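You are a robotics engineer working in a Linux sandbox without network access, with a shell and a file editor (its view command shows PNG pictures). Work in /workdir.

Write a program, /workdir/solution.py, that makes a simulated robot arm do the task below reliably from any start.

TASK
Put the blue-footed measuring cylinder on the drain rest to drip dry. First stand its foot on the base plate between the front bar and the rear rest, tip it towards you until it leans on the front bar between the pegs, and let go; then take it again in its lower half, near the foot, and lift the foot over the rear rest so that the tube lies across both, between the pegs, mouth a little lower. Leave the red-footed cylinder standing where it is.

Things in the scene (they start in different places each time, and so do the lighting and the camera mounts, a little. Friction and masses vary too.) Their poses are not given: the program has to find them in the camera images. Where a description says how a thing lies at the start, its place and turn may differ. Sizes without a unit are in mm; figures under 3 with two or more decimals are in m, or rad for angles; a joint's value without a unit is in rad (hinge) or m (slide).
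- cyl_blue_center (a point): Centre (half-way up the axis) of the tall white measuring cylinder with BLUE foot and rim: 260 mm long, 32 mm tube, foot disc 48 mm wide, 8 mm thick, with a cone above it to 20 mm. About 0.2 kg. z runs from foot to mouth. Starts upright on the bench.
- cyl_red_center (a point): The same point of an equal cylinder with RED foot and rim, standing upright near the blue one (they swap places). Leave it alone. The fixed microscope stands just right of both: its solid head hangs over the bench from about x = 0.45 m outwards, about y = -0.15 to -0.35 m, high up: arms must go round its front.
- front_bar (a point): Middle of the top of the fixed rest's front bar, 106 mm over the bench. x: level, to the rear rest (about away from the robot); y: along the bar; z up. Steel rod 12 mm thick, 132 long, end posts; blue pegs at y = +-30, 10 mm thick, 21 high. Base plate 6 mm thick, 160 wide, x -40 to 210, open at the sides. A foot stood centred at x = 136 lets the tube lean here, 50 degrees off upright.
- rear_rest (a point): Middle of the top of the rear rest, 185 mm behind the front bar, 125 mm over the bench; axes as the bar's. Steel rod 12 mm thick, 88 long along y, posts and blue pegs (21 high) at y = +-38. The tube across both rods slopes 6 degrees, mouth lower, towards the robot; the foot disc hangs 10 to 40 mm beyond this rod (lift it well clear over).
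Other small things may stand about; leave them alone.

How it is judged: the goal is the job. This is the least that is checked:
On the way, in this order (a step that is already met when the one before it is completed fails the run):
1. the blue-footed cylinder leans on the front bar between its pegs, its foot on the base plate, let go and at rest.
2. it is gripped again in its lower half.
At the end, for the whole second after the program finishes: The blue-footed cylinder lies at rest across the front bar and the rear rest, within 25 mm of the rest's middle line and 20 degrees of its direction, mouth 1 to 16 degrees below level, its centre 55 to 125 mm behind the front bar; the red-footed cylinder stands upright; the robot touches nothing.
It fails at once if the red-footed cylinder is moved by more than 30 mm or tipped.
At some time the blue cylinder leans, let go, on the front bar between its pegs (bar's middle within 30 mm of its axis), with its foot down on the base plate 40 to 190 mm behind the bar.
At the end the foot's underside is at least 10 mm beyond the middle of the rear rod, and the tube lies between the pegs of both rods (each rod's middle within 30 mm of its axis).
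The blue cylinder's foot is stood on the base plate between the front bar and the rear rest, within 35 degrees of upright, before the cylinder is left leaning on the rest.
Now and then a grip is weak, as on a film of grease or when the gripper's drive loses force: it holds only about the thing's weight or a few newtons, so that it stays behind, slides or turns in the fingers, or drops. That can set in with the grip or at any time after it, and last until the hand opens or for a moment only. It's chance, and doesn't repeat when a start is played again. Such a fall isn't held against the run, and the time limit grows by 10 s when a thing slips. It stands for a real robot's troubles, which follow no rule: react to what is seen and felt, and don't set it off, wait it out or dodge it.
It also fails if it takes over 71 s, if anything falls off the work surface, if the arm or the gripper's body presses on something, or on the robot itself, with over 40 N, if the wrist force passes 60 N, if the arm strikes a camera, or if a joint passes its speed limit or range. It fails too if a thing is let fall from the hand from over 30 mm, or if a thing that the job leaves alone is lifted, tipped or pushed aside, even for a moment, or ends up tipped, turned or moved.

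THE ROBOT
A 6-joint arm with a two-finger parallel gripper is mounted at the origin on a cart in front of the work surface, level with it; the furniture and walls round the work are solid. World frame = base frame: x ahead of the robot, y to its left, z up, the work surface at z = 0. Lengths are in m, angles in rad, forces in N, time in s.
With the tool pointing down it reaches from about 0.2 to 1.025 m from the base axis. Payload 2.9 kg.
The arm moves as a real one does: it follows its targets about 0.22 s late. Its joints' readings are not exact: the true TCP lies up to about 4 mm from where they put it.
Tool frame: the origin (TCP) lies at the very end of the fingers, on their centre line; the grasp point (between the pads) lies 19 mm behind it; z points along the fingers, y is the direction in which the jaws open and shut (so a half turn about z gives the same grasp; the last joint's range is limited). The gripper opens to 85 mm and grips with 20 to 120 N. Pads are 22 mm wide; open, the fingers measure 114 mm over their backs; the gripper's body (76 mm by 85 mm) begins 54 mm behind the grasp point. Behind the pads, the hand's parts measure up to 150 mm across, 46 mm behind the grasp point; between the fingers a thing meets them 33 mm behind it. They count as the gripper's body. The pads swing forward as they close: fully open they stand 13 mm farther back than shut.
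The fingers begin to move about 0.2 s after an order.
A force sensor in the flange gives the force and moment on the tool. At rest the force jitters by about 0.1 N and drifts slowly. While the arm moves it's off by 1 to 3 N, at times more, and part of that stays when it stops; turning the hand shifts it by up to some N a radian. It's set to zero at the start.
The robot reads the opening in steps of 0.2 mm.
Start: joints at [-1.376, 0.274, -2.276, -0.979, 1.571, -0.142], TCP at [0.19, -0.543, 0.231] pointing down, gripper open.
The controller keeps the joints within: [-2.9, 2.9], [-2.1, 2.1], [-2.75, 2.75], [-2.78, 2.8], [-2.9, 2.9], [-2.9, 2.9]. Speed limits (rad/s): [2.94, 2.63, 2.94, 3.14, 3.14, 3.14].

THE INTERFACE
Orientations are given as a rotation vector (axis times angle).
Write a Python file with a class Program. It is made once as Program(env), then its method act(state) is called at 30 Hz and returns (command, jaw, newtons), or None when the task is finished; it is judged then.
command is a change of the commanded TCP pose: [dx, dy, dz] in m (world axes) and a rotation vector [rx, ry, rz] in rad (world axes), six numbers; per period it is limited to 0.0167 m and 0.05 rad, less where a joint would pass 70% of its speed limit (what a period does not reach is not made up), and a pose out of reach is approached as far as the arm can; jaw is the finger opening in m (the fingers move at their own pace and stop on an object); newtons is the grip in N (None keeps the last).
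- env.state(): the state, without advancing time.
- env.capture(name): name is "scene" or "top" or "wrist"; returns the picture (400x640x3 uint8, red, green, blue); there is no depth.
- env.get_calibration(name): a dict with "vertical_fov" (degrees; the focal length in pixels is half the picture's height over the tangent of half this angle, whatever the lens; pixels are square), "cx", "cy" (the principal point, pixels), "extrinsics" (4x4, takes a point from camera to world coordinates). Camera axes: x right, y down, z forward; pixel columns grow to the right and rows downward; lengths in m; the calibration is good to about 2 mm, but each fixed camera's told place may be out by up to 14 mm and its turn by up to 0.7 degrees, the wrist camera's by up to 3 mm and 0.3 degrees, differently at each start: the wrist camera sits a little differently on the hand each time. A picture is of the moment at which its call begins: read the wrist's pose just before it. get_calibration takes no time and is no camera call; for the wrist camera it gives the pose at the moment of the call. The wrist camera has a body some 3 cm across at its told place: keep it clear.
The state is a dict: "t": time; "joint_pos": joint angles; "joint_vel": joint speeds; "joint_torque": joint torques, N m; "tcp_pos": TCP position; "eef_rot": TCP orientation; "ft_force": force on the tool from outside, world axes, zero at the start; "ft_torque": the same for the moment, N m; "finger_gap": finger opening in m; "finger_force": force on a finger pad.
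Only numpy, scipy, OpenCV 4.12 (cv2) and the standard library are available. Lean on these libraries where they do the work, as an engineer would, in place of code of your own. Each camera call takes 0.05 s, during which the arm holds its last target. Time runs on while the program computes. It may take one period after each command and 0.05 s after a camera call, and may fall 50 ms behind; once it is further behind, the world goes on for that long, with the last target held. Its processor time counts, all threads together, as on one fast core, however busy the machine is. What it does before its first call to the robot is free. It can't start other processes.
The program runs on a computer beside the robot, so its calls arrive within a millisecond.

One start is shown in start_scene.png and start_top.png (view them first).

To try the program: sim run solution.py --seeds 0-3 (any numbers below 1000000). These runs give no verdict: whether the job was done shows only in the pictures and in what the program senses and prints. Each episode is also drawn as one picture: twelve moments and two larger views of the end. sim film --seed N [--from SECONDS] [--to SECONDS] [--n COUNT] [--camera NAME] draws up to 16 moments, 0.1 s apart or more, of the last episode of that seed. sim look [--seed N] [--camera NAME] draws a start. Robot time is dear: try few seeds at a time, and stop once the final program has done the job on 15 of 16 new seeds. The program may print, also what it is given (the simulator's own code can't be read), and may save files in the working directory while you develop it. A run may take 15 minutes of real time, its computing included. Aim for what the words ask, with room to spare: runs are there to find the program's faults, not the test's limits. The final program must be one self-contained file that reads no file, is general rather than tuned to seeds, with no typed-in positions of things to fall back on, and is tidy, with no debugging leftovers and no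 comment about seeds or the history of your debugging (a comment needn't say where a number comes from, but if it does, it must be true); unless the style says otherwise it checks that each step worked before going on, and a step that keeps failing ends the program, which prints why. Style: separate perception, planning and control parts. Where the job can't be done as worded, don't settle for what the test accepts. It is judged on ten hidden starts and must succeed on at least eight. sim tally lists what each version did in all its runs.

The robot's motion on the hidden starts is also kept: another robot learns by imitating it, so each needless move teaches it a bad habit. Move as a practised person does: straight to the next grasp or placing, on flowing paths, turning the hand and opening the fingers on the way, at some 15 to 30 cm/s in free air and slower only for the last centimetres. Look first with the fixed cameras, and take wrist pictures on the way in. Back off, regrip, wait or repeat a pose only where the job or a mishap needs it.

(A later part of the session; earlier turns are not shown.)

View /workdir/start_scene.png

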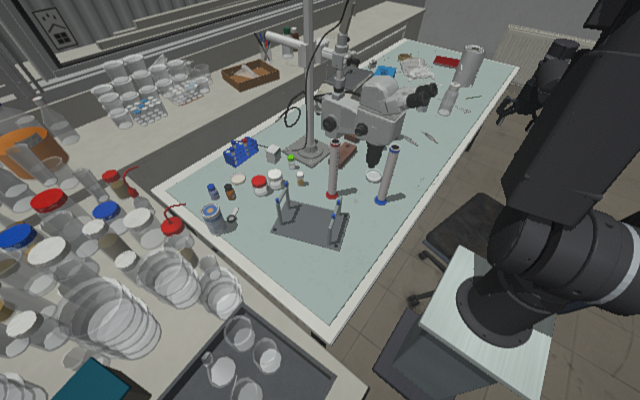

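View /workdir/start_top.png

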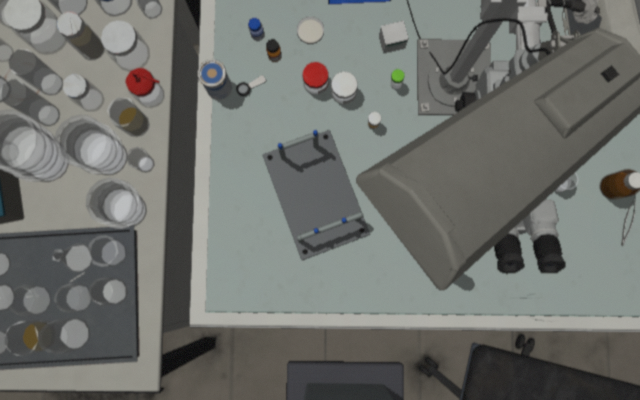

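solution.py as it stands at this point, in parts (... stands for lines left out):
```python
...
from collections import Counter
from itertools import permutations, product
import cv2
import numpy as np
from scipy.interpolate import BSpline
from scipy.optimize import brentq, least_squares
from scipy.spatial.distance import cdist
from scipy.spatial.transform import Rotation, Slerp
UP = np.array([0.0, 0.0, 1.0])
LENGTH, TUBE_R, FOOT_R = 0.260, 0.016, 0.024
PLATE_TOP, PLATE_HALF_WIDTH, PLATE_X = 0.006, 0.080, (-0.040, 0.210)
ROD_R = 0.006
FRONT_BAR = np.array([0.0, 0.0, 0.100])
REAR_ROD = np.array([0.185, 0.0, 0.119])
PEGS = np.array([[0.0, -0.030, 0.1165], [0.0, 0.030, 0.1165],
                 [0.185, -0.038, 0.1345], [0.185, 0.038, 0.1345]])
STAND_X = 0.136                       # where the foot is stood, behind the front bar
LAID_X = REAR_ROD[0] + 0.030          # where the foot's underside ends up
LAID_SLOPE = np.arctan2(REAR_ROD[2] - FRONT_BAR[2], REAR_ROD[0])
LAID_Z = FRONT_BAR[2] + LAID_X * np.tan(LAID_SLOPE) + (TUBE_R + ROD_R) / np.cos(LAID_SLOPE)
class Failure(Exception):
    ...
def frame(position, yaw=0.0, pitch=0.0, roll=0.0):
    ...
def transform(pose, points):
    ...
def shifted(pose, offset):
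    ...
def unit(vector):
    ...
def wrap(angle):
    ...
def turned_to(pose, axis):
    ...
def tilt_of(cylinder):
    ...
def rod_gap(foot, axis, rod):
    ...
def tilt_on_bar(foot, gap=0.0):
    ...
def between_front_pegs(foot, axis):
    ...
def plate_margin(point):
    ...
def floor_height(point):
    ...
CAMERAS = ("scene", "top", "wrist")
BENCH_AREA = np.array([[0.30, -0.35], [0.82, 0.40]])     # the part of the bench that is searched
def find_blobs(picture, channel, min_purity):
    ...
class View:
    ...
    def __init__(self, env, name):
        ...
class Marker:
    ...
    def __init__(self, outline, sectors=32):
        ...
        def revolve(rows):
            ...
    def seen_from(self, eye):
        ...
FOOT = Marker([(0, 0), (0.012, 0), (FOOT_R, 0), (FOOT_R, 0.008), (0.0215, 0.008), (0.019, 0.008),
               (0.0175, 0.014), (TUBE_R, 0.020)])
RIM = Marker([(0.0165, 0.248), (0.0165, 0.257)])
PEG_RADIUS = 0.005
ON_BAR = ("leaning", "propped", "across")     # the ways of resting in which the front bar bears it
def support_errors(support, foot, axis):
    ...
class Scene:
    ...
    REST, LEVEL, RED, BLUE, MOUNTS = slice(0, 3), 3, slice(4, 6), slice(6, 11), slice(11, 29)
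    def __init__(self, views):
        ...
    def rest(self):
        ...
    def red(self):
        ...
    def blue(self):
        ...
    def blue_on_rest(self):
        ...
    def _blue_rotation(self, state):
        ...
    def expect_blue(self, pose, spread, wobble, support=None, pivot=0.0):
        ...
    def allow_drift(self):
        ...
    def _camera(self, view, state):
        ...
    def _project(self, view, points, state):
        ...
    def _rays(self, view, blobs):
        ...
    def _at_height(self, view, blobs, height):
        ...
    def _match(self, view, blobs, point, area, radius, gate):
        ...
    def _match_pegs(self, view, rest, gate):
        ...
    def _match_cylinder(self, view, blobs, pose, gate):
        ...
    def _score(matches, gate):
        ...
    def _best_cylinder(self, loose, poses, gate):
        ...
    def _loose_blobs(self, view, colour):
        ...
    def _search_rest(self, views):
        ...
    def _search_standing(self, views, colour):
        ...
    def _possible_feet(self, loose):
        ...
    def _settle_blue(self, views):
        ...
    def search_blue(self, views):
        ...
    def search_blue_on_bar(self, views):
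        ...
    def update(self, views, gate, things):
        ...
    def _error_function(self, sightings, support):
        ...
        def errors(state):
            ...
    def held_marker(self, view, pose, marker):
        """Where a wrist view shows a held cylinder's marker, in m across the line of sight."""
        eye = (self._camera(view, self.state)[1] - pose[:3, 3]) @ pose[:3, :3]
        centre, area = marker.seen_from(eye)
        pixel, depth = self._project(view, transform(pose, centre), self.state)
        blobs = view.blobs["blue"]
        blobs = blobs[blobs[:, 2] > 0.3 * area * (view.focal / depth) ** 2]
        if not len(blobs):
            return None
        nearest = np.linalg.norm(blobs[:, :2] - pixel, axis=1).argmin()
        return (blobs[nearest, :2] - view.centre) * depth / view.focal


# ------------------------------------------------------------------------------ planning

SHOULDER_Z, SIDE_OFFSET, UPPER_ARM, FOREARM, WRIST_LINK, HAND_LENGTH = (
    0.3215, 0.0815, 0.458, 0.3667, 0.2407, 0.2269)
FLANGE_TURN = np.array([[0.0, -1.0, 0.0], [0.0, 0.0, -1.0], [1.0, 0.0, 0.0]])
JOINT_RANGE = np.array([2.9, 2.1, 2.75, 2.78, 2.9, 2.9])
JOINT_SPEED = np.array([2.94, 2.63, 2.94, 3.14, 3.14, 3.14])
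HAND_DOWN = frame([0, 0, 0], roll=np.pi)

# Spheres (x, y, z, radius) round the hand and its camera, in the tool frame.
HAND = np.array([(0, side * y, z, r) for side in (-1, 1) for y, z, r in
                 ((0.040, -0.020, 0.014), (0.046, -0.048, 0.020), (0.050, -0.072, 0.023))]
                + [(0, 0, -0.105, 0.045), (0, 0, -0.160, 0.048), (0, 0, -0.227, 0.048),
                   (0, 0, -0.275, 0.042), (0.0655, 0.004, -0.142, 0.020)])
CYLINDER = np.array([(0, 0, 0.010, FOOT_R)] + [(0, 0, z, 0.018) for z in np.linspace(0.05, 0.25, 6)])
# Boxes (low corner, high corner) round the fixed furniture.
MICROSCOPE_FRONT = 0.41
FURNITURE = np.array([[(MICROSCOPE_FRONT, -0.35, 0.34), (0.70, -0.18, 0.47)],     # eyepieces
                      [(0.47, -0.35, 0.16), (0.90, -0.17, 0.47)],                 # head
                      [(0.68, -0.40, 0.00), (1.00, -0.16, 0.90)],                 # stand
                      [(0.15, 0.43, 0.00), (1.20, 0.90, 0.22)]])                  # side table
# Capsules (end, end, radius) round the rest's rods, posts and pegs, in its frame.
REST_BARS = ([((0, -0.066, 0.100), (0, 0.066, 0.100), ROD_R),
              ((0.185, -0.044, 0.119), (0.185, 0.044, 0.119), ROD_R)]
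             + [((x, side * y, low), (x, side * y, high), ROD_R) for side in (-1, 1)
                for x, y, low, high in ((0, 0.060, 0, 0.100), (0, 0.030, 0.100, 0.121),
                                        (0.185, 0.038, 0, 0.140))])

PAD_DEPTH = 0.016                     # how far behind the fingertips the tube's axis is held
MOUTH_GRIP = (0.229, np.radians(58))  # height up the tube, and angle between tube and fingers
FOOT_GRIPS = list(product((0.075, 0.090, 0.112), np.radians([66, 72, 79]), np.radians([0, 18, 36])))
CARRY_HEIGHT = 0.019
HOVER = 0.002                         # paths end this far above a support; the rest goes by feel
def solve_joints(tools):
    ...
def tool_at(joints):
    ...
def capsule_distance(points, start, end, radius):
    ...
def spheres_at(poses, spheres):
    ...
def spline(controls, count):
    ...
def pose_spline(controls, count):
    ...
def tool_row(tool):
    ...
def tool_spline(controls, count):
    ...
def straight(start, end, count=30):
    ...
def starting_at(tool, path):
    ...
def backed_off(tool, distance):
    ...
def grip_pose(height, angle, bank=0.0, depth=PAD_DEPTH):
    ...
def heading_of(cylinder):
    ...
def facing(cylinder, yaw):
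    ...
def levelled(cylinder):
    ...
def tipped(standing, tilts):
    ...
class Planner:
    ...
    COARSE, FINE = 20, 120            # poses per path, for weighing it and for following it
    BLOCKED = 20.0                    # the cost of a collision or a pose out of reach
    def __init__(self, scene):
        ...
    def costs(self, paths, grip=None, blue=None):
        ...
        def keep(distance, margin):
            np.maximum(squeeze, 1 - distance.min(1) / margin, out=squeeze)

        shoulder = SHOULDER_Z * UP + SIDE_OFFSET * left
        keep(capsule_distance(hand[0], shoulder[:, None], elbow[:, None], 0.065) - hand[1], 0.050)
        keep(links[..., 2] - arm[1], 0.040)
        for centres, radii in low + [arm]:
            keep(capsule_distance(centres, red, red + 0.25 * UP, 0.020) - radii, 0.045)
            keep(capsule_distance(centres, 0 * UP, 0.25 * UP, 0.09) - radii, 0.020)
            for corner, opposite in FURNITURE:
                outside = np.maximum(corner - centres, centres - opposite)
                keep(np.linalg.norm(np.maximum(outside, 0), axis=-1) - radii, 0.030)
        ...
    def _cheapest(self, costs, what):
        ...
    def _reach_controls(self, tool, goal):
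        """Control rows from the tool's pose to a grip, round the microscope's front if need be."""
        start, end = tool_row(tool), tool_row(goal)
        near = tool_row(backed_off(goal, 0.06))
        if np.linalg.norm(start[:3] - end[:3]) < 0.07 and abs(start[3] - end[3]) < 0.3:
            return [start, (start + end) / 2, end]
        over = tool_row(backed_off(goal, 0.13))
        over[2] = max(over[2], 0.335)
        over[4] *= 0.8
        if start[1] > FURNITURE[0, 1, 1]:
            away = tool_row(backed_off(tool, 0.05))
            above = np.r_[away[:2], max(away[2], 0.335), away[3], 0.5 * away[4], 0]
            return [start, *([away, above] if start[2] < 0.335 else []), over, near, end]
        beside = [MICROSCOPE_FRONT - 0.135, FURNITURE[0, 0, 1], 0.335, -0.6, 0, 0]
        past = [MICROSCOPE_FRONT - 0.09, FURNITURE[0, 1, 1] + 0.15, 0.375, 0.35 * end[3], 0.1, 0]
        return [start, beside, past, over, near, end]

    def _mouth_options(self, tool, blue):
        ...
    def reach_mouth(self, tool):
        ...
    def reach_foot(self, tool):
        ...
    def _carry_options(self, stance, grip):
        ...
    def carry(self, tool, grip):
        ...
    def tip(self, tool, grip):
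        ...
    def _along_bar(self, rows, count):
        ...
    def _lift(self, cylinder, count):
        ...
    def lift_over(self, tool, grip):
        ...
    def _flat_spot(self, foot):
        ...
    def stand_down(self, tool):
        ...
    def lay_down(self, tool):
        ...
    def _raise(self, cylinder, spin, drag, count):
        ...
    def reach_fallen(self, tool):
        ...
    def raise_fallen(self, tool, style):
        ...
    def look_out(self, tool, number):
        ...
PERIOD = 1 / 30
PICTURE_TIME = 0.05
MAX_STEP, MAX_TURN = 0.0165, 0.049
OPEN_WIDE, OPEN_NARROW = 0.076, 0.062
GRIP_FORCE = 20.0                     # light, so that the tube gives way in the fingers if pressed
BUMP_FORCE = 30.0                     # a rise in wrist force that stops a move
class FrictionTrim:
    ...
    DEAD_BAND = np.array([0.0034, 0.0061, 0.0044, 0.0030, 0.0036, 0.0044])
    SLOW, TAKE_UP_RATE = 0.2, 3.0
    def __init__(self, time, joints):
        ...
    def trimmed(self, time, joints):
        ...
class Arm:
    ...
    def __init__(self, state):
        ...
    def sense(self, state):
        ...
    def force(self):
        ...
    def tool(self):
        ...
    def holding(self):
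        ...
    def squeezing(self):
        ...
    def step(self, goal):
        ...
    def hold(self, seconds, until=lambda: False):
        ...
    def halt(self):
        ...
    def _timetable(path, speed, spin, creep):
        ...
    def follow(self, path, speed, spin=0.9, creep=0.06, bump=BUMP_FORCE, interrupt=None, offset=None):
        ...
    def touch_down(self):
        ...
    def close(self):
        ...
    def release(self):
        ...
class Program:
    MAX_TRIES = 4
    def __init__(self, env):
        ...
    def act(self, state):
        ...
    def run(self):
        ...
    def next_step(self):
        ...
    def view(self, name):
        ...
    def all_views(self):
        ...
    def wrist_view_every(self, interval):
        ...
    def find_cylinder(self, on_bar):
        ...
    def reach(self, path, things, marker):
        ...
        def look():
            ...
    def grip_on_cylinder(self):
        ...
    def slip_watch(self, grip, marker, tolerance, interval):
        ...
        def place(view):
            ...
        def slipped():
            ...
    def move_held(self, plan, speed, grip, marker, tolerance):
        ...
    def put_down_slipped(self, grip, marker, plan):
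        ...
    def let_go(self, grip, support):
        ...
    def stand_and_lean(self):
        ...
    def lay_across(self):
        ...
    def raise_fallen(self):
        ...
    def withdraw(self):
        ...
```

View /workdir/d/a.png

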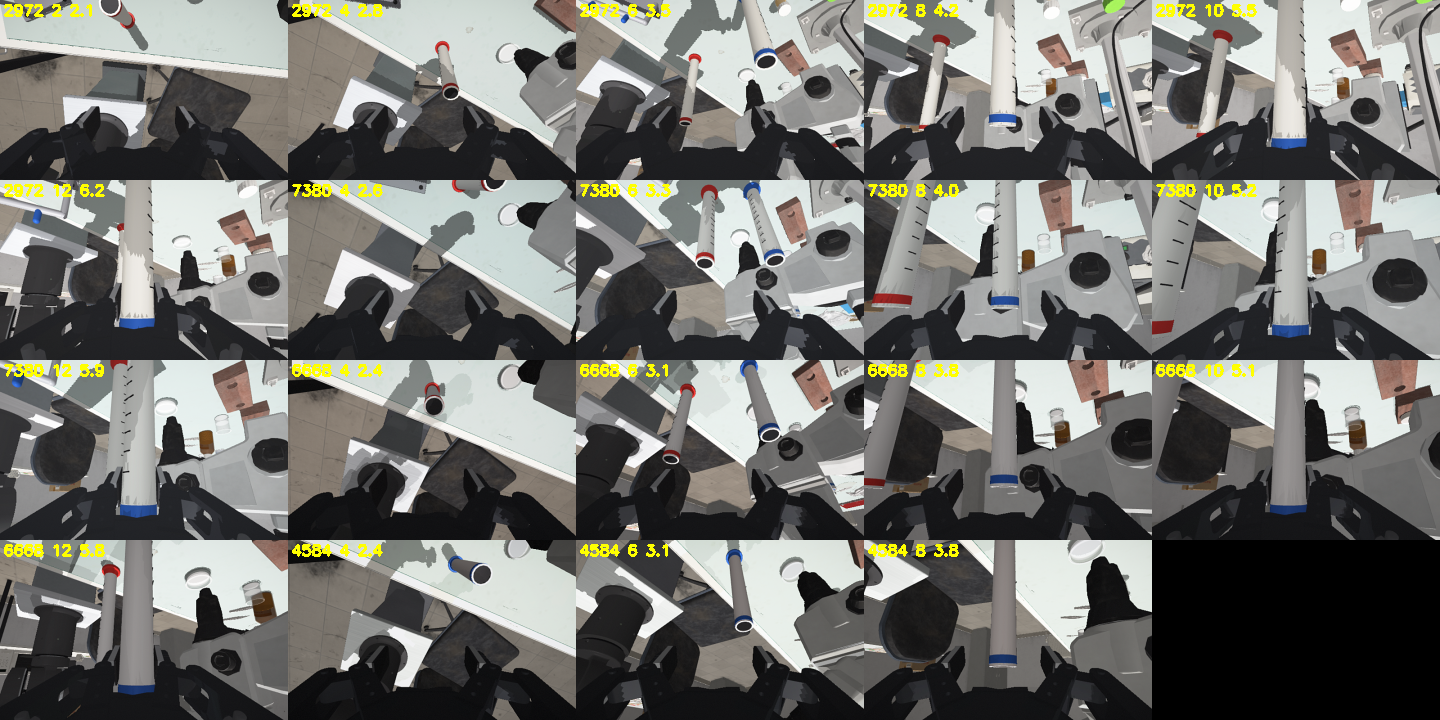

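```bash
cd /workdir && python3 - <<'E'
from dev.u import *
L=[]
for i,k in (('7380',6),('6668',6),('6668',12),('4584',6),('2972',4),('2309',0)):
    n,t,c,im=load(i)[1][k]; im=im.copy()
    if i in('6668','2309'): im=(255*(im/255)**.7).astype(np.uint8)
    cv2.putText(im,f'{i} {k}',(3,15),0,.5,(255,255,0),2);L.append(im)
sv('d/a.png',grid(L,2))
E
```

View /workdir/d/a.png

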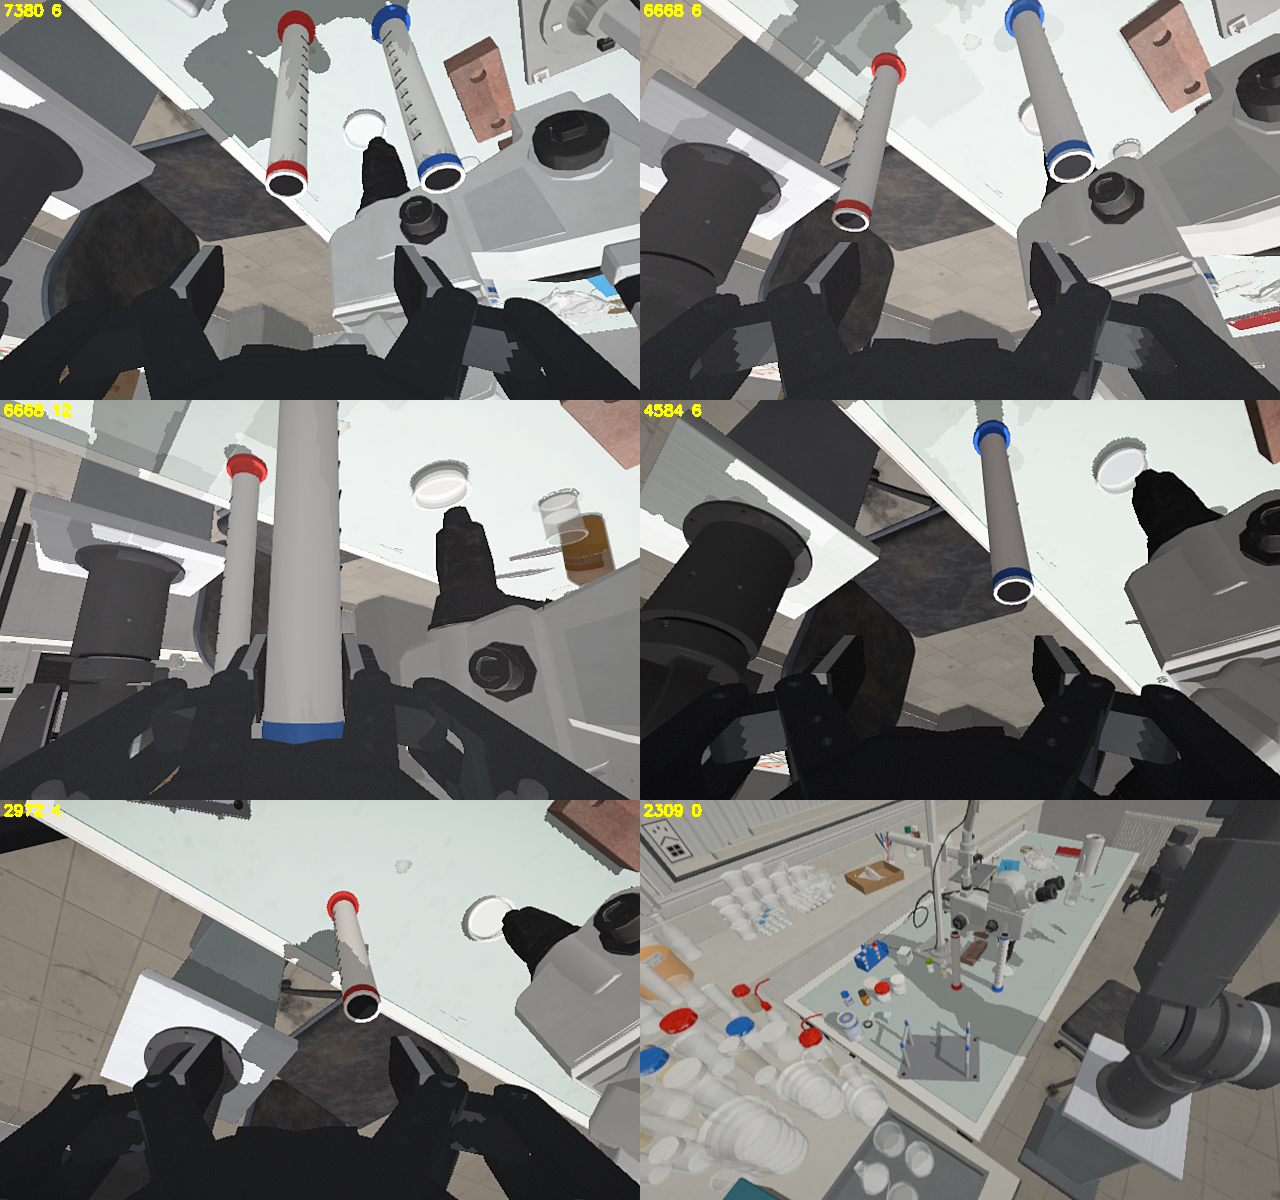

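```bash
cd /workdir && python3 - <<'E'
from dev.u import *
C={k:load(k[0])[1][k[1]][2] for k in (('7380',6),('6668',6),('6668',12),('4584',6),('2972',4),('2309',0),('2309',1))}
a,b,c,d,e,s,t=C.values()
def T(name,*o):
    P=tri(*o);print(name,P,[np.round(pj(x,P)-(u,v)).tolist() for x,u,v in o])
T('small knob tip',(a,420,207),(b,470,185),(c,490,267),(s,270+322/4,40+352/4))
T('small knob base',(a,423,220),(b,476,196),(c,502,269),(d,632,125),(s,270+329/4,40+343/4))
T('big knob tip',(a,571,130),(b,634,80),(s,270+193/4,40+337/4))
T('head front bottom corner',(a,333,232),(b,377,238),(c,400,258),(d,485,190),(e,517,210),(s,270+442/4,40+398/4))
T('head front top corner',(a,336,305),(d,519,262),(e,571,280),(s,270+454/4,40+312/4))
T('head rear top corner',(a,476,283),(b,556,263),(s,270+310/4,40+262/4))
T('objective tip',(a,376,141),(c,457,111),(d,507,78),(e,510,116),(s,270+396/4,40+478/4))
T('left eyepiece tip',(s,270+572/4,40+205/4),(t,380+(1142-720)/3,100+472/3))
T('right eyepiece tip',(s,270+603/4,40+170/4),(t,380+(1267-720)/3,100+468/3))
for z in (.3,.35,.4,.45,.5): print(z,bp(s,270+345/4,40+150/4,z),bp(s,270+410/4,40+205/4,z))
T('blue rim',(s,270+378/4,40+395/4),(s,270+378/4,40+395.1/4))if 0 else print(bp(s,270+378/4,40+394/4,.2525),bp(s,270+350/4,40+596/4,.008))
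E
```

```text
small knob tip [ 0.6034 -0.1951  0.2371] [[-4.0, 1.0], [-2.0, 3.0], [2.0, -5.0], [-1.0, -1.0]]
small knob base [ 0.6035 -0.2084  0.2385] [[-3.0, -4.0], [-2.0, -0.0], [-2.0, -5.0], [3.0, 9.0], [-1.0, -1.0]]
big knob tip [ 0.7503 -0.2186  0.1861] [[-5.0, -1.0], [4.0, -3.0], [0.0, -1.0]]
head front bottom corner [ 0.4942 -0.2215  0.2209] [[-3.0, 5.0], [0.0, -9.0], [0.0, -2.0], [-2.0, -2.0], [-1.0, 3.0], [-0.0, -2.0]]
head front top corner [ 0.495  -0.224   0.3003] [[-2.0, -1.0], [-2.0, 1.0], [-1.0, -6.0], [0.0, -1.0]]
head rear top corner [ 0.6327 -0.2231  0.307 ] [[-0.0, -3.0], [-9.0, -5.0], [-0.0, -2.0]]
objective tip [ 0.557  -0.2708  0.0466] [[0.0, 2.0], [-0.0, -3.0], [-7.0, 5.0], [2.0, 7.0], [-4.0, 1.0]]
left eyepiece tip [ 0.4278 -0.2337  0.4017] [[-0.0, -0.0], [0.0, 1.0]]
right eyepiece tip [ 0.4277 -0.2973  0.4012] [[-0.0, -0.0], [0.0, 1.0]]
0.3 [ 0.7025 -0.4179  0.3   ] [ 0.6004 -0.3539  0.3   ]
0.35 [ 0.6556 -0.3223  0.35  ] [ 0.5637 -0.2647  0.35  ]
0.4 [ 0.6087 -0.2267  0.4   ] [ 0.5271 -0.1755  0.4   ]
0.45 [ 0.5618 -0.131   0.45  ] [ 0.4904 -0.0863  0.45  ]
0.5 [ 0.5149 -0.0354  0.5   ] [0.4538 0.0029 0.5   ]
[ 0.5196 -0.146   0.2525] [ 0.5201 -0.1461  0.008 ]
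```

```bash
cd /workdir && python3 - <<'E'
from dev.u import *
s=load('2309')[1][0][2]
for u,v in ((12,445),(140,500),(218,420),(122,425)): print(bp(s,270+u/4,40+v/4,0.01))
for i in ('5131','2972'):
    st=load(i)[0];F=np.array([np.linalg.norm(x[0]['ft_force']) for x in st]);t=st[F.argmax()][0]['t'];print(i,t,F.max());trace(i,t-.9,t+.9)
E
```

```text
[ 0.9519 -0.1426  0.01  ]
[ 0.7756 -0.1461  0.01  ]
[ 0.779 -0.306  0.01 ]
[ 0.8676 -0.2388  0.01  ]
5131 7.525 26.548047560983157
6.67 [609.9 224.5 242. ] [-8.9 16.6 -4.7] F [ 1.1  4.2 -3.3] M [ 0.45 -0.59  0.04] 31.4 21.5
6.71 [608.3 227.8 241.4] [-7.9 14.8 -4.7] F [ 0.6  3.5 -2.9] M [ 0.4  -0.64  0.02] 31.4 21.5
6.74 [606.8 230.5 240.6] [-7.1 13.5 -4.5] F [ 0.4  3.4 -2.8] M [ 0.36 -0.64  0.05] 31.4 21.5
6.78 [605.5 233.  239.6] [-6.3 12.4 -4.3] F [ 1.   3.6 -3.8] M [ 0.38 -0.62  0.05] 31.4 21.5
6.81 [604.2 235.4 238.7] [-5.6 11.4 -4.2] F [ 1.7  3.7 -2.5] M [ 0.38 -0.62  0.08] 31.4 21.5
6.84 [603.1 237.5 237.7] [-4.9 10.4 -4.3] F [ 0.7  3.1 -1.7] M [ 0.39 -0.62  0.06] 31.4 21.6
6.88 [602.2 239.5 236.8] [-4.4  9.4 -4.6] F [ 1.3  3.5 -2. ] M [ 0.37 -0.64  0.07] 31.4 21.5
6.91 [601.3 241.2 235.9] [-3.7  8.2 -4.9] F [ 2.3  3.3 -2.6] M [ 0.37 -0.64  0.09] 31.4 21.5
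6.94 [600.4 242.7 235.1] [-3.   7.  -5.9] F [ 1.5  2.3 -3.3] M [ 0.4  -0.62  0.08] 31.4 21.5
7.03 [598.7 246.  233.6] [-1.2  3.7 -4.6] F [ 0.2  3.6 -3.4] M [ 0.38 -0.67  0.04] 31.4 21.5
7.06 [598.2 247.  233.1] [-0.7  2.7 -4.4] F [-0.1  3.7 -2.9] M [ 0.34 -0.67  0.03] 31.4 21.5
7.09 [598.1 247.9 232.6] [-0.6  1.9 -4.1] F [ 0.5  3.4 -3. ] M [ 0.35 -0.61  0.04] 31.4 21.6
7.12 [598.2 248.6 232. ] [-0.8  1.1 -3.8] F [ 1.   3.9 -2.4] M [ 0.34 -0.69  0.04] 31.4 21.5
7.16 [598.3 249.1 231.2] [-0.8  0.6 -3.3] F [ 0.7  4.3 -2.7] M [ 0.33 -0.7   0.06] 31.4 21.5
7.19 [598.1 249.4 230.4] [-0.6  0.3 -2.8] F [ 0.6  3.8 -2.6] M [ 0.34 -0.67  0.07] 31.4 21.5
7.22 [597.7 249.5 229.7] [-0.2  0.2 -2.3] F [ 0.8  3.8 -3. ] M [ 0.33 -0.66  0.06] 31.4 21.5
7.26 [597.4 249.5 229. ] [ 0.1  0.2 -1.9] F [ 0.8  3.9 -2.9] M [ 0.34 -0.67  0.06] 31.4 21.5
7.29 [597.1 249.5 228.4] [ 0.4  0.3 -1.6] F [ 0.9  3.8 -2.8] M [ 0.32 -0.65  0.08] 31.4 21.5
7.33 [596.9 249.5 227.9] [ 0.6  0.2 -1.3] F [ 0.7  3.  -2.3] M [ 0.31 -0.63  0.07] 31.4 21.5
7.36 [596.9 249.4 227.7] [0.6 0.3 1.5] F [ 0.1  4.5 14.5] M [-0.96  1.55 -0.13] 31.4 22.2
7.39 [596.9 249.5 227.7] [-0.1 -0.2  1.6] F [-0.8  4.8 20.6] M [-1.4   2.37 -0.19] 31.4 22.5
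7.42 [597.  249.5 227.6] [-0.8 -0.6  1.6] F [-0.4  4.2 21.6] M [-1.47  2.54 -0.21] 31.4 22.6
7.46 [597.1 249.5 227.6] [-1.8 -1.2  1.7] F [-0.6  4.4 21.5] M [-1.51  2.59 -0.23] 31.4 22.6
7.49 [597.  249.5 227.6] [-3.  -2.   1.7] F [-0.7  4.6 21.8] M [-1.49  2.56 -0.22] 31.4 22.6
7.53 [597.1 249.6 227.6] [-4.7 -3.1  1.8] F [-0.9  4.6 26.1] M [-1.82  3.18 -0.27] 31.4 22.8
7.56 [597.4 249.7 227.6] [-6.9 -4.4  1.8] F [-1.5  4.4 25.6] M [-1.76  3.2  -0.31] 31.4 22.9
7.59 [597.6 249.7 227.6] [-9.3 -5.9  1.8] F [-1.3  3.8 17.3] M [-1.13  2.28 -0.26] 31.4 22.6
7.62 [597.5 249.7 227.6] [-11.8  -7.5   1.8] F [-1.   4.3 12.1] M [-0.65  1.57 -0.24] 31.4 22.5
7.66 [597.  249.6 227.5] [-14.2  -9.3   1.8] F [-0.4  4.9  9.5] M [-0.53  1.34 -0.18] 31.4 22.4
7.69 [596.  249.2 227.4] [-16.5 -11.1   1.7] F [0.4 5.2 9.8] M [-0.68  1.37 -0.11] 31.4 22.3
7.72 [594.9 248.5 227.3] [-18.8 -12.5   1.5] F [1.  5.4 9.2] M [-0.46  1.2  -0.15] 31.4 22.2
7.76 [593.5 247.4 227.2] [-20.9 -13.6   1.2] F [ 1.   5.4 10.3] M [-0.55  1.29 -0.14] 31.4 22.3
7.79 [591.9 246.1 227.2] [-22.8 -14.6   0.9] F [0.9 4.4 5. ] M [-0.32  0.64 -0.02] 31.4 22.2
7.83 [589.9 244.6 227.2] [-24.4 -15.4   0.4] F [1.6 3.2 5.6] M [-0.21  0.68 -0.04] 31.4 22.2
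7.86 [587.5 242.9 227.1] [-25.7 -16.1  -0.2] F [1.7 3.8 5.2] M [-0.15  0.62 -0.03] 31.4 22.2
7.89 [584.8 241.  227. ] [-26.7 -16.6  -0.8] F [1.8 4.3 3.2] M [-0.04  0.4  -0.03] 31.4 22.2
7.92 [581.7 239.  226.9] [-27.5 -17.1  -1.5] F [0.7 3.7 0.8] M [ 0.17  0.1  -0.03] 31.4 22.1
7.96 [578.5 236.9 226.7] [-28.1 -17.4  -2.3] F [ 0.5  4.9 -1.5] M [ 0.24 -0.14 -0.02] 31.4 22.0
7.99 [575.  234.7 226.5] [-28.6 -17.7  -3.1] F [ 1.6  4.3 -1.6] M [ 0.32 -0.31  0.03] 31.4 21.7
8.03 [571.5 232.4 226.2] [-29. -18.  -4.] F [ 1.5  2.9 -3.2] M [ 0.34 -0.58  0.08] 31.4 21.6
8.06 [568.  230.  225.9] [-29.5 -18.2  -4.9] F [ 1.4  3.9 -2.5] M [ 0.26 -0.59  0.06] 31.4 21.6
8.09 [564.4 227.7 225.4] [-29.9 -18.5  -5.9] F [ 1.   3.6 -3.4] M [ 0.27 -0.49  0.07] 31.4 21.6
8.12 [560.7 225.3 224.9] [-30.3 -18.7  -6.9] F [ 0.7  2.8 -2.1] M [ 0.26 -0.53  0.04] 31.4 21.6
8.16 [557.  222.9 224.2] [-30.5 -18.8  -7.8] F [ 1.9  3.2 -2.6] M [ 0.25 -0.52  0.04] 31.4 21.6
8.19 [553.3 220.5 223.4] [-30.7 -18.9  -8.8] F [ 1.5  2.4 -3.3] M [ 0.26 -0.5   0.05] 31.4 21.6
8.22 [549.4 218.  222.4] [-30.8 -18.9  -9.6] F [ 2.   2.6 -2.9] M [ 0.23 -0.47  0.06] 31.4 21.6
8.26 [545.5 215.5 221.4] [-30.7 -18.8 -10.5] F [ 0.4  3.9 -2.8] M [ 0.18 -0.47  0.05] 31.4 21.6
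8.29 [541.6 212.9 220.2] [-30.4 -18.7 -11.2] F [ 1.1  3.7 -2.9] M [ 0.24 -0.43  0.06] 31.4 21.6
8.32 [537.6 210.4 218.8] [-30.1 -18.5 -12. ] F [ 1.5  3.2 -1.8] M [ 0.2  -0.42  0.07] 31.4 21.6
8.36 [533.6 207.8 217.4] [-29.7 -18.2 -12.7] F [ 1.2  2.7 -3.6] M [ 0.21 -0.4   0.06] 31.4 21.6
8.39 [529.6 205.3 215.8] [-29.2 -17.9 -13.3] F [ 1.2  2.7 -2.5] M [ 0.15 -0.39  0.05] 31.4 21.6
8.43 [525.6 202.7 214.2] [-28.7 -17.6 -13.9] F [ 1.4  2.5 -1.8] M [ 0.16 -0.36  0.06] 31.4 21.6
2972 7.7667 28.19227728200131
6.87 [591.3 210.4 241.8] [-8.  24.2 -5.4] F [ 0.6 -0.4 -1.5] M [ 0.45 -0.79 -0.03] 31.4 22.2
6.95 [588.3 220.4 241. ] [-5.5 15.8 -5.2] F [ 0.3 -0.2 -2.5] M [ 0.45 -0.79 -0.05] 31.4 22.2
6.98 [587.3 223.5 240.3] [-4.9 14.2 -5.1] F [ 0.8 -0.  -1.7] M [ 0.45 -0.78 -0.04] 31.4 22.2
7.02 [586.4 226.1 239.4] [-4.3 13.1 -5. ] F [-0.   0.8 -1.8] M [ 0.42 -0.81 -0.01] 31.4 22.2
7.05 [585.5 228.5 238.4] [-3.8 12.1 -4.9] F [ 0.3  0.9 -2.7] M [ 0.42 -0.81 -0.02] 31.4 22.2
7.08 [584.7 230.7 237.4] [-3.3 11.1 -5. ] F [ 1.5 -0.2 -1.3] M [ 0.41 -0.81 -0.01] 31.4 22.2
7.12 [584.  232.8 236.4] [-2.9  9.9 -5.2] F [ 1.  -0.1 -1.1] M [ 0.42 -0.83 -0.01] 31.4 22.2
7.15 [583.4 234.7 235.5] [-2.4  8.6 -5.4] F [ 0.6  0.1 -1.5] M [ 0.42 -0.84 -0.  ] 31.4 22.2
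7.18 [582.8 236.3 234.6] [-1.9  7.2 -5.4] F [ 0.1 -0.  -1.7] M [ 0.41 -0.83 -0.01] 31.4 22.1
7.22 [582.1 237.8 233.6] [-1.2  6.1 -5.3] F [ 0.7 -0.5 -1.8] M [ 0.41 -0.83 -0.01] 31.4 22.2
7.30 [580.6 240.7 231.7] [ 0.3  3.2 -3.7] F [ 0.9 -0.1 -1.6] M [ 0.41 -0.81 -0.04] 31.4 22.2
7.33 [580.5 241.6 231.1] [ 0.3  2.3 -3.3] F [ 0.9 -0.2 -2. ] M [ 0.39 -0.79 -0.03] 31.4 22.2
7.37 [580.8 242.4 230.5] [ 0.   1.5 -2.9] F [ 0.6  0.2 -1.5] M [ 0.4  -0.83 -0.02] 31.4 22.2
7.40 [581.2 243.  230. ] [-0.4  0.8 -2.7] F [ 0.3  0.3 -1.6] M [ 0.41 -0.85 -0.01] 31.4 22.1
7.43 [581.4 243.5 229.5] [-0.6  0.4 -2.5] F [ 1.3  0.5 -1.7] M [ 0.41 -0.84  0.01] 31.4 22.1
7.47 [581.4 243.7 229. ] [-0.5  0.2 -2.3] F [ 1.5 -0.1 -1.7] M [ 0.39 -0.82 -0.01] 31.4 22.2
7.50 [581.2 243.8 228.6] [-0.4  0.1 -2.1] F [ 0.8 -0.4 -1.3] M [ 0.4  -0.84 -0.  ] 31.4 22.1
7.53 [581.  243.8 228.1] [-0.1  0.  -1.9] F [ 0.5 -0.4 -2. ] M [ 0.39 -0.83 -0.01] 31.4 22.2
7.57 [580.7 243.8 227.6] [ 0.2  0.1 -1.7] F [ 0.4 -0.5 -1.5] M [ 0.39 -0.82  0.01] 31.4 22.2
7.60 [580.5 243.7 227.2] [0.4 0.1 1.5] F [ 0.3 -0.5  9.4] M [-0.28  0.78 -0.13] 31.4 22.7
7.63 [580.4 243.7 227.1] [-0.2 -0.2  1.6] F [-0.3  1.2 25.4] M [-1.25  2.93 -0.25] 31.4 23.4
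7.67 [580.4 243.8 227.1] [-0.9 -0.6  1.7] F [ 0.2  1.1 26.9] M [-1.33  3.15 -0.27] 31.4 23.4
7.70 [580.4 243.7 227.1] [-2.  -1.1  1.7] F [-0.5  0.9 27.3] M [-1.35  3.16 -0.28] 31.4 23.4
7.73 [580.4 243.7 227.1] [-3.4 -1.7  1.8] F [-0.2  0.7 27. ] M [-1.35  3.17 -0.26] 31.4 23.4
7.77 [580.4 243.8 227.1] [-5.3 -2.6  1.8] F [-0.5  1.3 28.2] M [-1.44  3.44 -0.3 ] 31.4 23.5
7.80 [580.7 243.9 227.1] [-7.7 -3.7  1.9] F [-0.7  0.3 24.3] M [-1.19  2.99 -0.28] 31.4 23.3
7.83 [580.9 243.9 227.1] [-10.5  -5.    1.8] F [-0.3  0.7 18.4] M [-0.78  2.1  -0.24] 31.4 23.0
7.87 [580.8 243.9 227.1] [-13.3  -6.3   1.8] F [-0.   0.7 13.5] M [-0.47  1.47 -0.22] 31.4 22.8
7.90 [580.2 243.7 227. ] [-16.1  -7.7   1.8] F [ 0.1  1.1 10.8] M [-0.32  1.22 -0.22] 31.4 22.8
7.93 [579.2 243.4 226.9] [-18.8  -9.2   1.7] F [ 0.4  1.4 11.7] M [-0.36  1.33 -0.23] 31.4 22.9
7.97 [577.9 242.8 226.9] [-21.3 -10.4   1.4] F [ 1.6  2.1 13.6] M [-0.54  1.48 -0.15] 31.4 23.0
8.00 [576.3 242.  226.8] [-23.6 -11.4   1.1] F [ 1.5  1.3 12.2] M [-0.52  1.29 -0.08] 31.4 23.0
8.03 [574.4 241.  226.8] [-25.6 -12.3   0.6] F [1.5 0.6 9.4] M [-0.49  1.08 -0.04] 31.4 22.9
8.07 [572.1 239.8 226.8] [-27.4 -13.1   0. ] F [1.5 0.2 7.5] M [-0.37  0.97 -0.06] 31.4 22.9
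8.10 [569.4 238.4 226.8] [-28.8 -13.5  -0.6] F [0.4 0.4 6.9] M [-0.26  0.86 -0.07] 31.4 22.8
8.13 [566.3 236.8 226.7] [-29.9 -13.9  -1.3] F [1.  0.4 7.1] M [-0.16  0.67 -0.07] 31.4 22.7
8.17 [562.9 235.  226.6] [-30.7 -14.2  -2.1] F [ 0.8 -0.   4.4] M [-0.01  0.39 -0.07] 31.4 22.6
8.20 [559.2 233.3 226.4] [-31.2 -14.4  -2.9] F [1.  0.6 2.7] M [ 0.09  0.11 -0.05] 31.4 22.5
8.23 [555.3 231.4 226.2] [-31.7 -14.6  -3.8] F [1.  0.3 0.5] M [ 0.2  -0.15 -0.05] 31.4 22.5
8.27 [551.3 229.5 225.8] [-32.1 -14.8  -4.7] F [0.4 0.1 0.1] M [ 0.27 -0.32 -0.04] 31.4 22.4
8.30 [547.3 227.6 225.4] [-32.5 -15.   -5.6] F [ 1.1  1.1 -0.6] M [ 0.31 -0.43 -0.05] 31.4 22.3
8.33 [543.3 225.7 224.8] [-32.9 -15.1  -6.6] F [ 1.4  0.2 -1.7] M [ 0.28 -0.65  0.01] 31.4 22.2
8.37 [539.2 223.7 224.2] [-33.2 -15.2  -7.5] F [ 2.3  0.2 -1.7] M [ 0.31 -0.73 -0.01] 31.4 22.2
8.40 [535.1 221.8 223.4] [-33.4 -15.3  -8.5] F [ 1.5  0.4 -1.1] M [ 0.29 -0.62  0.01] 31.4 22.2
8.43 [530.9 219.8 222.5] [-33.5 -15.3  -9.4] F [ 1.2 -0.2 -2.4] M [ 0.26 -0.59  0.  ] 31.4 22.2
8.47 [526.7 217.8 221.5] [-33.4 -15.3 -10.3] F [ 1.   0.4 -2.1] M [ 0.28 -0.62 -0.  ] 31.4 22.2
8.50 [522.4 215.7 220.3] [-33.2 -15.2 -11.1] F [ 0.9  0.1 -1.6] M [ 0.27 -0.58 -0.01] 31.4 22.2
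8.53 [518.1 213.7 219.1] [-32.9 -15.  -11.9] F [ 0.7  0.4 -2.4] M [ 0.25 -0.54 -0.  ] 31.4 22.2
8.57 [513.7 211.6 217.6] [-32.4 -14.8 -12.6] F [ 0.4 -0.3 -3.2] M [ 0.24 -0.54  0.01] 31.4 22.2
8.60 [509.3 209.6 216.1] [-31.9 -14.6 -13.3] F [ 0.4 -0.3 -2. ] M [ 0.23 -0.51 -0.  ] 31.4 22.2
8.63 [505.  207.5 214.5] [-31.3 -14.3 -13.9] F [ 0.6 -0.1 -1.2] M [ 0.22 -0.47 -0.  ] 31.4 22.2
8.67 [500.7 205.5 212.7] [-30.7 -14.  -14.5] F [-0.7  1.1 -1.6] M [ 0.21 -0.45 -0.  ] 31.4 22.2
```

```bash
cd /workdir && cp solution.py dev/solution_v1.py && python3 - <<'E'
s=open('solution.py').read()
a=s.index('FURNITURE = np.array(');b=s.index('# Capsules (end, end')
s=s[:a]+'''FURNITURE = np.array([[(MICROSCOPE_FRONT, -0.35, 0.34), (0.70, -0.205, 0.47)],    # eyepieces
                      [(0.48, -0.35, 0.16), (0.90, -0.21, 0.47)],                 # head
                      [(0.58, -0.22, 0.21), (0.63, -0.185, 0.265)],               # knob
                      [(0.71, -0.40, 0.00), (1.00, -0.20, 0.90)],                 # stand
                      [(0.77, -0.32, 0.00), (0.96, -0.14, 0.05)],                 # its base
                      [(0.15, 0.43, 0.00), (1.20, 0.90, 0.22)]])                  # side table
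'''+s[b:]
s=s.replace("FURNITURE[0, 1, 1] + 0.15, 0.375","FURNITURE[0, 1, 1] + 0.175, 0.375")
s=s.replace("axis=-1) - radii, 0.030)","axis=-1) - radii, 0.050)")
open('solution.py','w').write(s)
E
diff dev/solution_v1.py solution.py; python3 -m dev.q111
cat > dev/rand2.py <<'E'
from dev.off import *
import importlib,sys
S=importlib.import_module(sys.argv[1])
g=pickle.load(open('d/g0.pk','rb'));e=Env(g);sc=S.Scene([S.View(e,'scene'),S.View(e,'top')]);P=S.Planner(sc);arm=S.Arm(g['st'])
rng=np.random.default_rng(1);grip=S.grip_pose(*S.MOUTH_GRIP);n=0;bad=0;G=[]
import solution as N
def gaps(path,gr):
    pts=[S.spheres_at(path,S.HAND)]+([S.spheres_at(path@np.linalg.inv(gr),S.CYLINDER)] if gr is not None else [])
    _,(el,kn,wr,lf),_=S.solve_joints(path)
    pts.append((np.stack([(2*kn+wr)/3,(kn+2*wr)/3,kn,kn-.11*lf,(el+kn)/2-.08*lf,el-.11*lf],1),np.array([.042,.042,.055,.065,.055,.075])))
    r=sc.red[:3,3]
    f=lambda c,q:min((np.linalg.norm(np.maximum(np.maximum(a-c,c-b),0),axis=-1)-q).min() for a,b in N.FURNITURE)
    return min((S.capsule_distance(c,r,r+.25*S.UP,.017)-q).min() for c,q in pts),min(f(c,q) for c,q in pts[:1]+pts[-1:])
while n<300:
    r=rng.uniform(.455,.56);a=rng.uniform(.15,.5);sc.state[:3]=r*np.cos(a),r*np.sin(a),a+rng.uniform(-.2,.25)
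    A=np.array([rng.uniform(.39,.58),rng.uniform(-.175,.07)]);B=np.array([rng.uniform(.55,.73),rng.uniform(-.165,.11)])
    if np.linalg.norm(A-B)<.09 or max(S.plate_margin(S.transform(np.linalg.inv(sc.rest),np.r_[x,0])) for x in(A,B))>-.04: continue
    if rng.random()<.5:A,B=B,A
    n+=1;sc.state[4:6]=A;sc.expect_blue(S.frame([*B,0]),.01,.01,'standing')
    try:
        p=P.reach_mouth(arm.tool);c=P.carry(p[-1],grip);tp=P.tip(c[-1],grip)
        sc.expect_blue(tp[-1]@np.linalg.inv(grip),.01,.01);rf=P.reach_foot(tp[-1]);g2=np.linalg.inv(sc.blue)@rf[-1];lo=P.lift_over(rf[-1],g2)
        gp=np.array([gaps(x,gg) for x,gg in((p,None),(c,grip),(tp,None),(rf,None),(lo,None))]);G.append([*gp.min(0),S.tool_row(p[-1])[3],g2[2,3]])
        if gp.min()<.012 and len(sys.argv)>2: print(sc.state[:3].round(2),'red',A.round(3),'blue',B.round(3),'yaw',S.tool_row(p[-1])[3].round(2),gp.min(0).round(3),gp.argmin(0))
    except S.Failure as f:
        bad+=1
        if len(sys.argv)>2:print(sc.state[:3],A,B,f)
print('refused',bad);print(np.percentile(G,[0,2,10,50,90,100],axis=0))
E
python3 -m dev.rand2 solution v & python3 -m dev.rand2 dev.solution_v1 > d/v1.txt; wait; cat d/v1.txt
```

```text
490,492c490,494
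< FURNITURE = np.array([[(MICROSCOPE_FRONT, -0.35, 0.34), (0.70, -0.18, 0.47)],     # eyepieces
<                       [(0.47, -0.35, 0.16), (0.90, -0.17, 0.47)],                 # head
<                       [(0.68, -0.40, 0.00), (1.00, -0.16, 0.90)],                 # stand
---
> FURNITURE = np.array([[(MICROSCOPE_FRONT, -0.35, 0.34), (0.70, -0.205, 0.47)],    # eyepieces
>                       [(0.48, -0.35, 0.16), (0.90, -0.21, 0.47)],                 # head
>                       [(0.58, -0.22, 0.21), (0.63, -0.185, 0.265)],               # knob
>                       [(0.71, -0.40, 0.00), (1.00, -0.20, 0.90)],                 # stand
>                       [(0.77, -0.32, 0.00), (0.96, -0.14, 0.05)],                 # its base
647c649
<                 keep(np.linalg.norm(np.maximum(outside, 0), axis=-1) - radii, 0.030)
---
>                 keep(np.linalg.norm(np.maximum(outside, 0), axis=-1) - radii, 0.050)
682c684
<         past = [MICROSCOPE_FRONT - 0.09, FURNITURE[0, 1, 1] + 0.15, 0.375, 0.35 * end[3], 0.1, 0]
---
>         past = [MICROSCOPE_FRONT - 0.09, FURNITURE[0, 1, 1] + 0.175, 0.375, 0.35 * end[3], 0.1, 0]
[ 0.465   0.1653  0.5418 -0.0003  0.6437 -0.0479  0.5308 -0.1638 -0.0002  0.0001  0.0001]
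-20 [28.8259] 8.192560280484397 -0.27 4 [-0.42  0.62 -1.37  0.59  1.51 -0.04]
-4 [26.1158] 5.08625612287659 -0.27 4 [-0.36  0.61 -1.4   0.56  1.33 -0.15]
12 [25.3955] 4.770376970828587 -0.27 4 [-0.29  0.57 -1.48  0.47  1.15 -0.28]
28 [25.3764] 4.776304669174932 -0.27 4 [-0.23  0.51 -1.62  0.31  0.98 -0.44]
44 [26.6278] 4.637669883621197 -0.27 4 [-0.18  0.44 -1.81  0.06  0.81 -0.64]
60 [3.4017] 2.683314687351476 -0.27 4 [-0.15  0.39 -2.06 -0.35  0.66 -0.93]
76 [2.8023] 2.3599054879638355 -0.27 4 [-0.13  0.47 -2.33 -1.04  0.57 -1.35]
92 [2.1749] 1.7674645465421723 -0.24 17 [-0.13  0.79 -2.46 -1.93  0.58 -1.87]
108 [1.7207] 1.3362107472178377 -0.1 14 [-0.16  1.07 -2.43 -2.55  0.72 -2.34]
124 [24.0781] 22.93311503499444 0.15 18 [-0.23  1.2  -2.39 -2.89  0.95 -2.68]
140 [56.6279] 27.699002552977113 0.39 15 [-0.33  1.27 -2.4  -3.07  1.26 -2.94]
[0.49 0.26 0.73] red [0.398 0.027] blue [0.718 0.083] yaw 1.61 [0.011 0.008] [4 2]
[0.48 0.21 0.46] red [ 0.54  -0.052] blue [ 0.591 -0.139] yaw 0.77 [0.014 0.006] [1 0]
[ 0.52  0.09 -0.02] red [0.399 0.038] blue [ 0.61  -0.077] yaw 1.33 [-0.002  0.027] [4 0]
[0.48 0.25 0.65] red [ 0.681 -0.022] blue [0.476 0.028] yaw 1.61 [0.137 0.01 ] [1 2]
[0.54 0.11 0.2 ] red [0.47  0.028] blue [ 0.669 -0.053] yaw 1.33 [0.007 0.027] [2 0]
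[0.51 0.1  0.  ] red [ 0.559 -0.052] blue [ 0.504 -0.165] yaw 1.88 [0.009 0.025] [0 1]
[0.48 0.25 0.72] red [ 0.452 -0.001] blue [0.642 0.104] yaw 1.61 [0.063 0.008] [4 1]
[0.53 0.16 0.47] red [ 0.537 -0.068] blue [ 0.603 -0.133] yaw 0.77 [0.017 0.011] [1 0]
[0.49 0.14 0.09] red [0.583 0.016] blue [ 0.539 -0.104] yaw 0.21 [0.01  0.019] [1 0]
refused 0
[[-0.0024  0.0055 -0.0698  0.0685]
 [ 0.0148  0.0159  0.7679  0.0685]
 [ 0.0275  0.0268  1.3265  0.0685]
 [ 0.0572  0.0274  1.3265  0.0701]
 [ 0.1369  0.0275  1.6057  0.0835]
 [ 0.2492  0.0283  2.1642  0.1089]]
refused 15
[[-0.0024  0.0079 -0.3491  0.0685]
 [ 0.0111  0.0166 -0.3491  0.0685]
 [ 0.0266  0.0272 -0.0698  0.0685]
 [ 0.0527  0.0275  0.7679  0.0701]
 [ 0.1117  0.0281  1.6057  0.0781]
 [ 0.169   0.0289  2.1642  0.1089]]
```

```bash
cd /workdir && python3 - <<'E'
s=open('solution.py').read()
a=s.index('# Boxes (low corner');b=s.index('# Capsules (end, end')
s=s[:a]+'''# Boxes (low corner, high corner, clearance wanted) round the microscope's parts and the side table.
MICROSCOPE_FRONT, MICROSCOPE_LEFT, MICROSCOPE_RIGHT = 0.41, -0.21, -0.35
FURNITURE = [((MICROSCOPE_FRONT, MICROSCOPE_RIGHT, 0.34), (0.70, MICROSCOPE_LEFT, 0.47), 0.03),  # eyepieces
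             ((0.48, MICROSCOPE_RIGHT, 0.16), (0.90, MICROSCOPE_LEFT, 0.47), 0.06),              # head
             ((0.58, -0.22, 0.21), (0.63, -0.185, 0.265), 0.04),                                 # knob
             ((0.71, -0.40, 0.00), (1.00, -0.20, 0.90), 0.06),                                   # stand
             ((0.77, -0.32, 0.00), (0.96, -0.14, 0.05), 0.03),                                   # base
             ((0.15, 0.43, 0.00), (1.20, 0.90, 0.22), 0.03)]                                     # table
'''+s[b:]
s=s.replace("FURNITURE[0, 1, 1] + 0.175, 0.375","MICROSCOPE_LEFT + 0.18, 0.375")
s=s.replace("start[1] > FURNITURE[0, 1, 1]","start[1] > MICROSCOPE_LEFT")
s=s.replace("FURNITURE[0, 0, 1]","MICROSCOPE_RIGHT")
s=s.replace("for corner, opposite in FURNITURE","for corner, opposite, margin in FURNITURE")
s=s.replace("axis=-1) - radii, 0.050)","axis=-1) - radii, margin)")
open('solution.py','w').write(s)
E
grep -n FURNITURE solution.py; sed -i 's/for a,b in N.FURNITURE/for a,b,_ in N.FURNITURE/' dev/rand2.py; python3 -m dev.q111; python3 -m dev.rand2 solution v
```

```text
490:FURNITURE = [((MICROSCOPE_FRONT, MICROSCOPE_RIGHT, 0.34), (0.70, MICROSCOPE_LEFT, 0.47), 0.03),  # eyepieces
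647:            for corner, opposite, margin in FURNITURE:
[ 0.465   0.1653  0.5418 -0.0003  0.6437 -0.0479  0.5308 -0.1638 -0.0002  0.0001  0.0001]
-20 [34.6627] 14.029360280484399 -0.27 4 [-0.42  0.62 -1.37  0.59  1.51 -0.04]
-4 [27.385] 5.895284077833555 -0.27 4 [-0.36  0.61 -1.4   0.56  1.33 -0.15]
12 [26.0935] 5.468426970828587 -0.27 4 [-0.29  0.57 -1.48  0.47  1.15 -0.28]
28 [26.0744] 5.474354669174932 -0.27 4 [-0.23  0.51 -1.62  0.31  0.98 -0.44]
44 [26.6278] 4.637669883621197 -0.27 4 [-0.18  0.44 -1.81  0.06  0.81 -0.64]
60 [3.4017] 2.683314687351476 -0.27 4 [-0.15  0.39 -2.06 -0.35  0.66 -0.93]
76 [2.735] 2.2925660916881987 -0.27 4 [-0.13  0.47 -2.33 -1.04  0.57 -1.35]
92 [1.9858] 1.5782970793794668 -0.24 17 [-0.13  0.79 -2.46 -1.93  0.58 -1.87]
108 [1.8983] 1.5137780891368229 -0.1 14 [-0.16  1.07 -2.43 -2.55  0.72 -2.34]
124 [24.0781] 22.93311503499444 0.15 18 [-0.23  1.2  -2.39 -2.89  0.95 -2.68]
140 [56.6279] 29.668754656450922 0.39 15 [-0.33  1.27 -2.4  -3.07  1.26 -2.94]
[0.49 0.26 0.73] red [0.398 0.027] blue [0.718 0.083] yaw 1.33 [0.04  0.008] [4 2]
[0.48 0.21 0.46] red [ 0.54  -0.052] blue [ 0.591 -0.139] yaw 0.77 [0.014 0.006] [1 0]
[ 0.52  0.09 -0.02] red [0.399 0.038] blue [ 0.61  -0.077] yaw 1.05 [-0.002  0.028] [4 0]
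[0.48 0.25 0.65] red [ 0.681 -0.022] blue [0.476 0.028] yaw 0.21 [0.054 0.01 ] [0 2]
[0.54 0.11 0.2 ] red [0.47  0.028] blue [ 0.669 -0.053] yaw 1.05 [0.007 0.028] [2 0]
[0.51 0.1  0.  ] red [ 0.559 -0.052] blue [ 0.504 -0.165] yaw 1.88 [0.009 0.025] [0 1]
[0.48 0.25 0.72] red [ 0.452 -0.001] blue [0.642 0.104] yaw 1.33 [0.063 0.008] [4 1]
[0.53 0.16 0.47] red [ 0.537 -0.068] blue [ 0.603 -0.133] yaw 0.77 [0.017 0.011] [1 0]
[0.49 0.14 0.09] red [0.583 0.016] blue [ 0.539 -0.104] yaw 0.21 [0.01  0.019] [1 0]
refused 0
[[-0.0024  0.0055 -0.3491  0.0685]
 [ 0.0148  0.0155 -0.3491  0.0685]
 [ 0.03    0.0235  0.1815  0.0685]
 [ 0.0545  0.028   1.0472  0.0701]
 [ 0.1148  0.0288  1.6057  0.0835]
 [ 0.1833  0.0298  2.1642  0.1089]]
```

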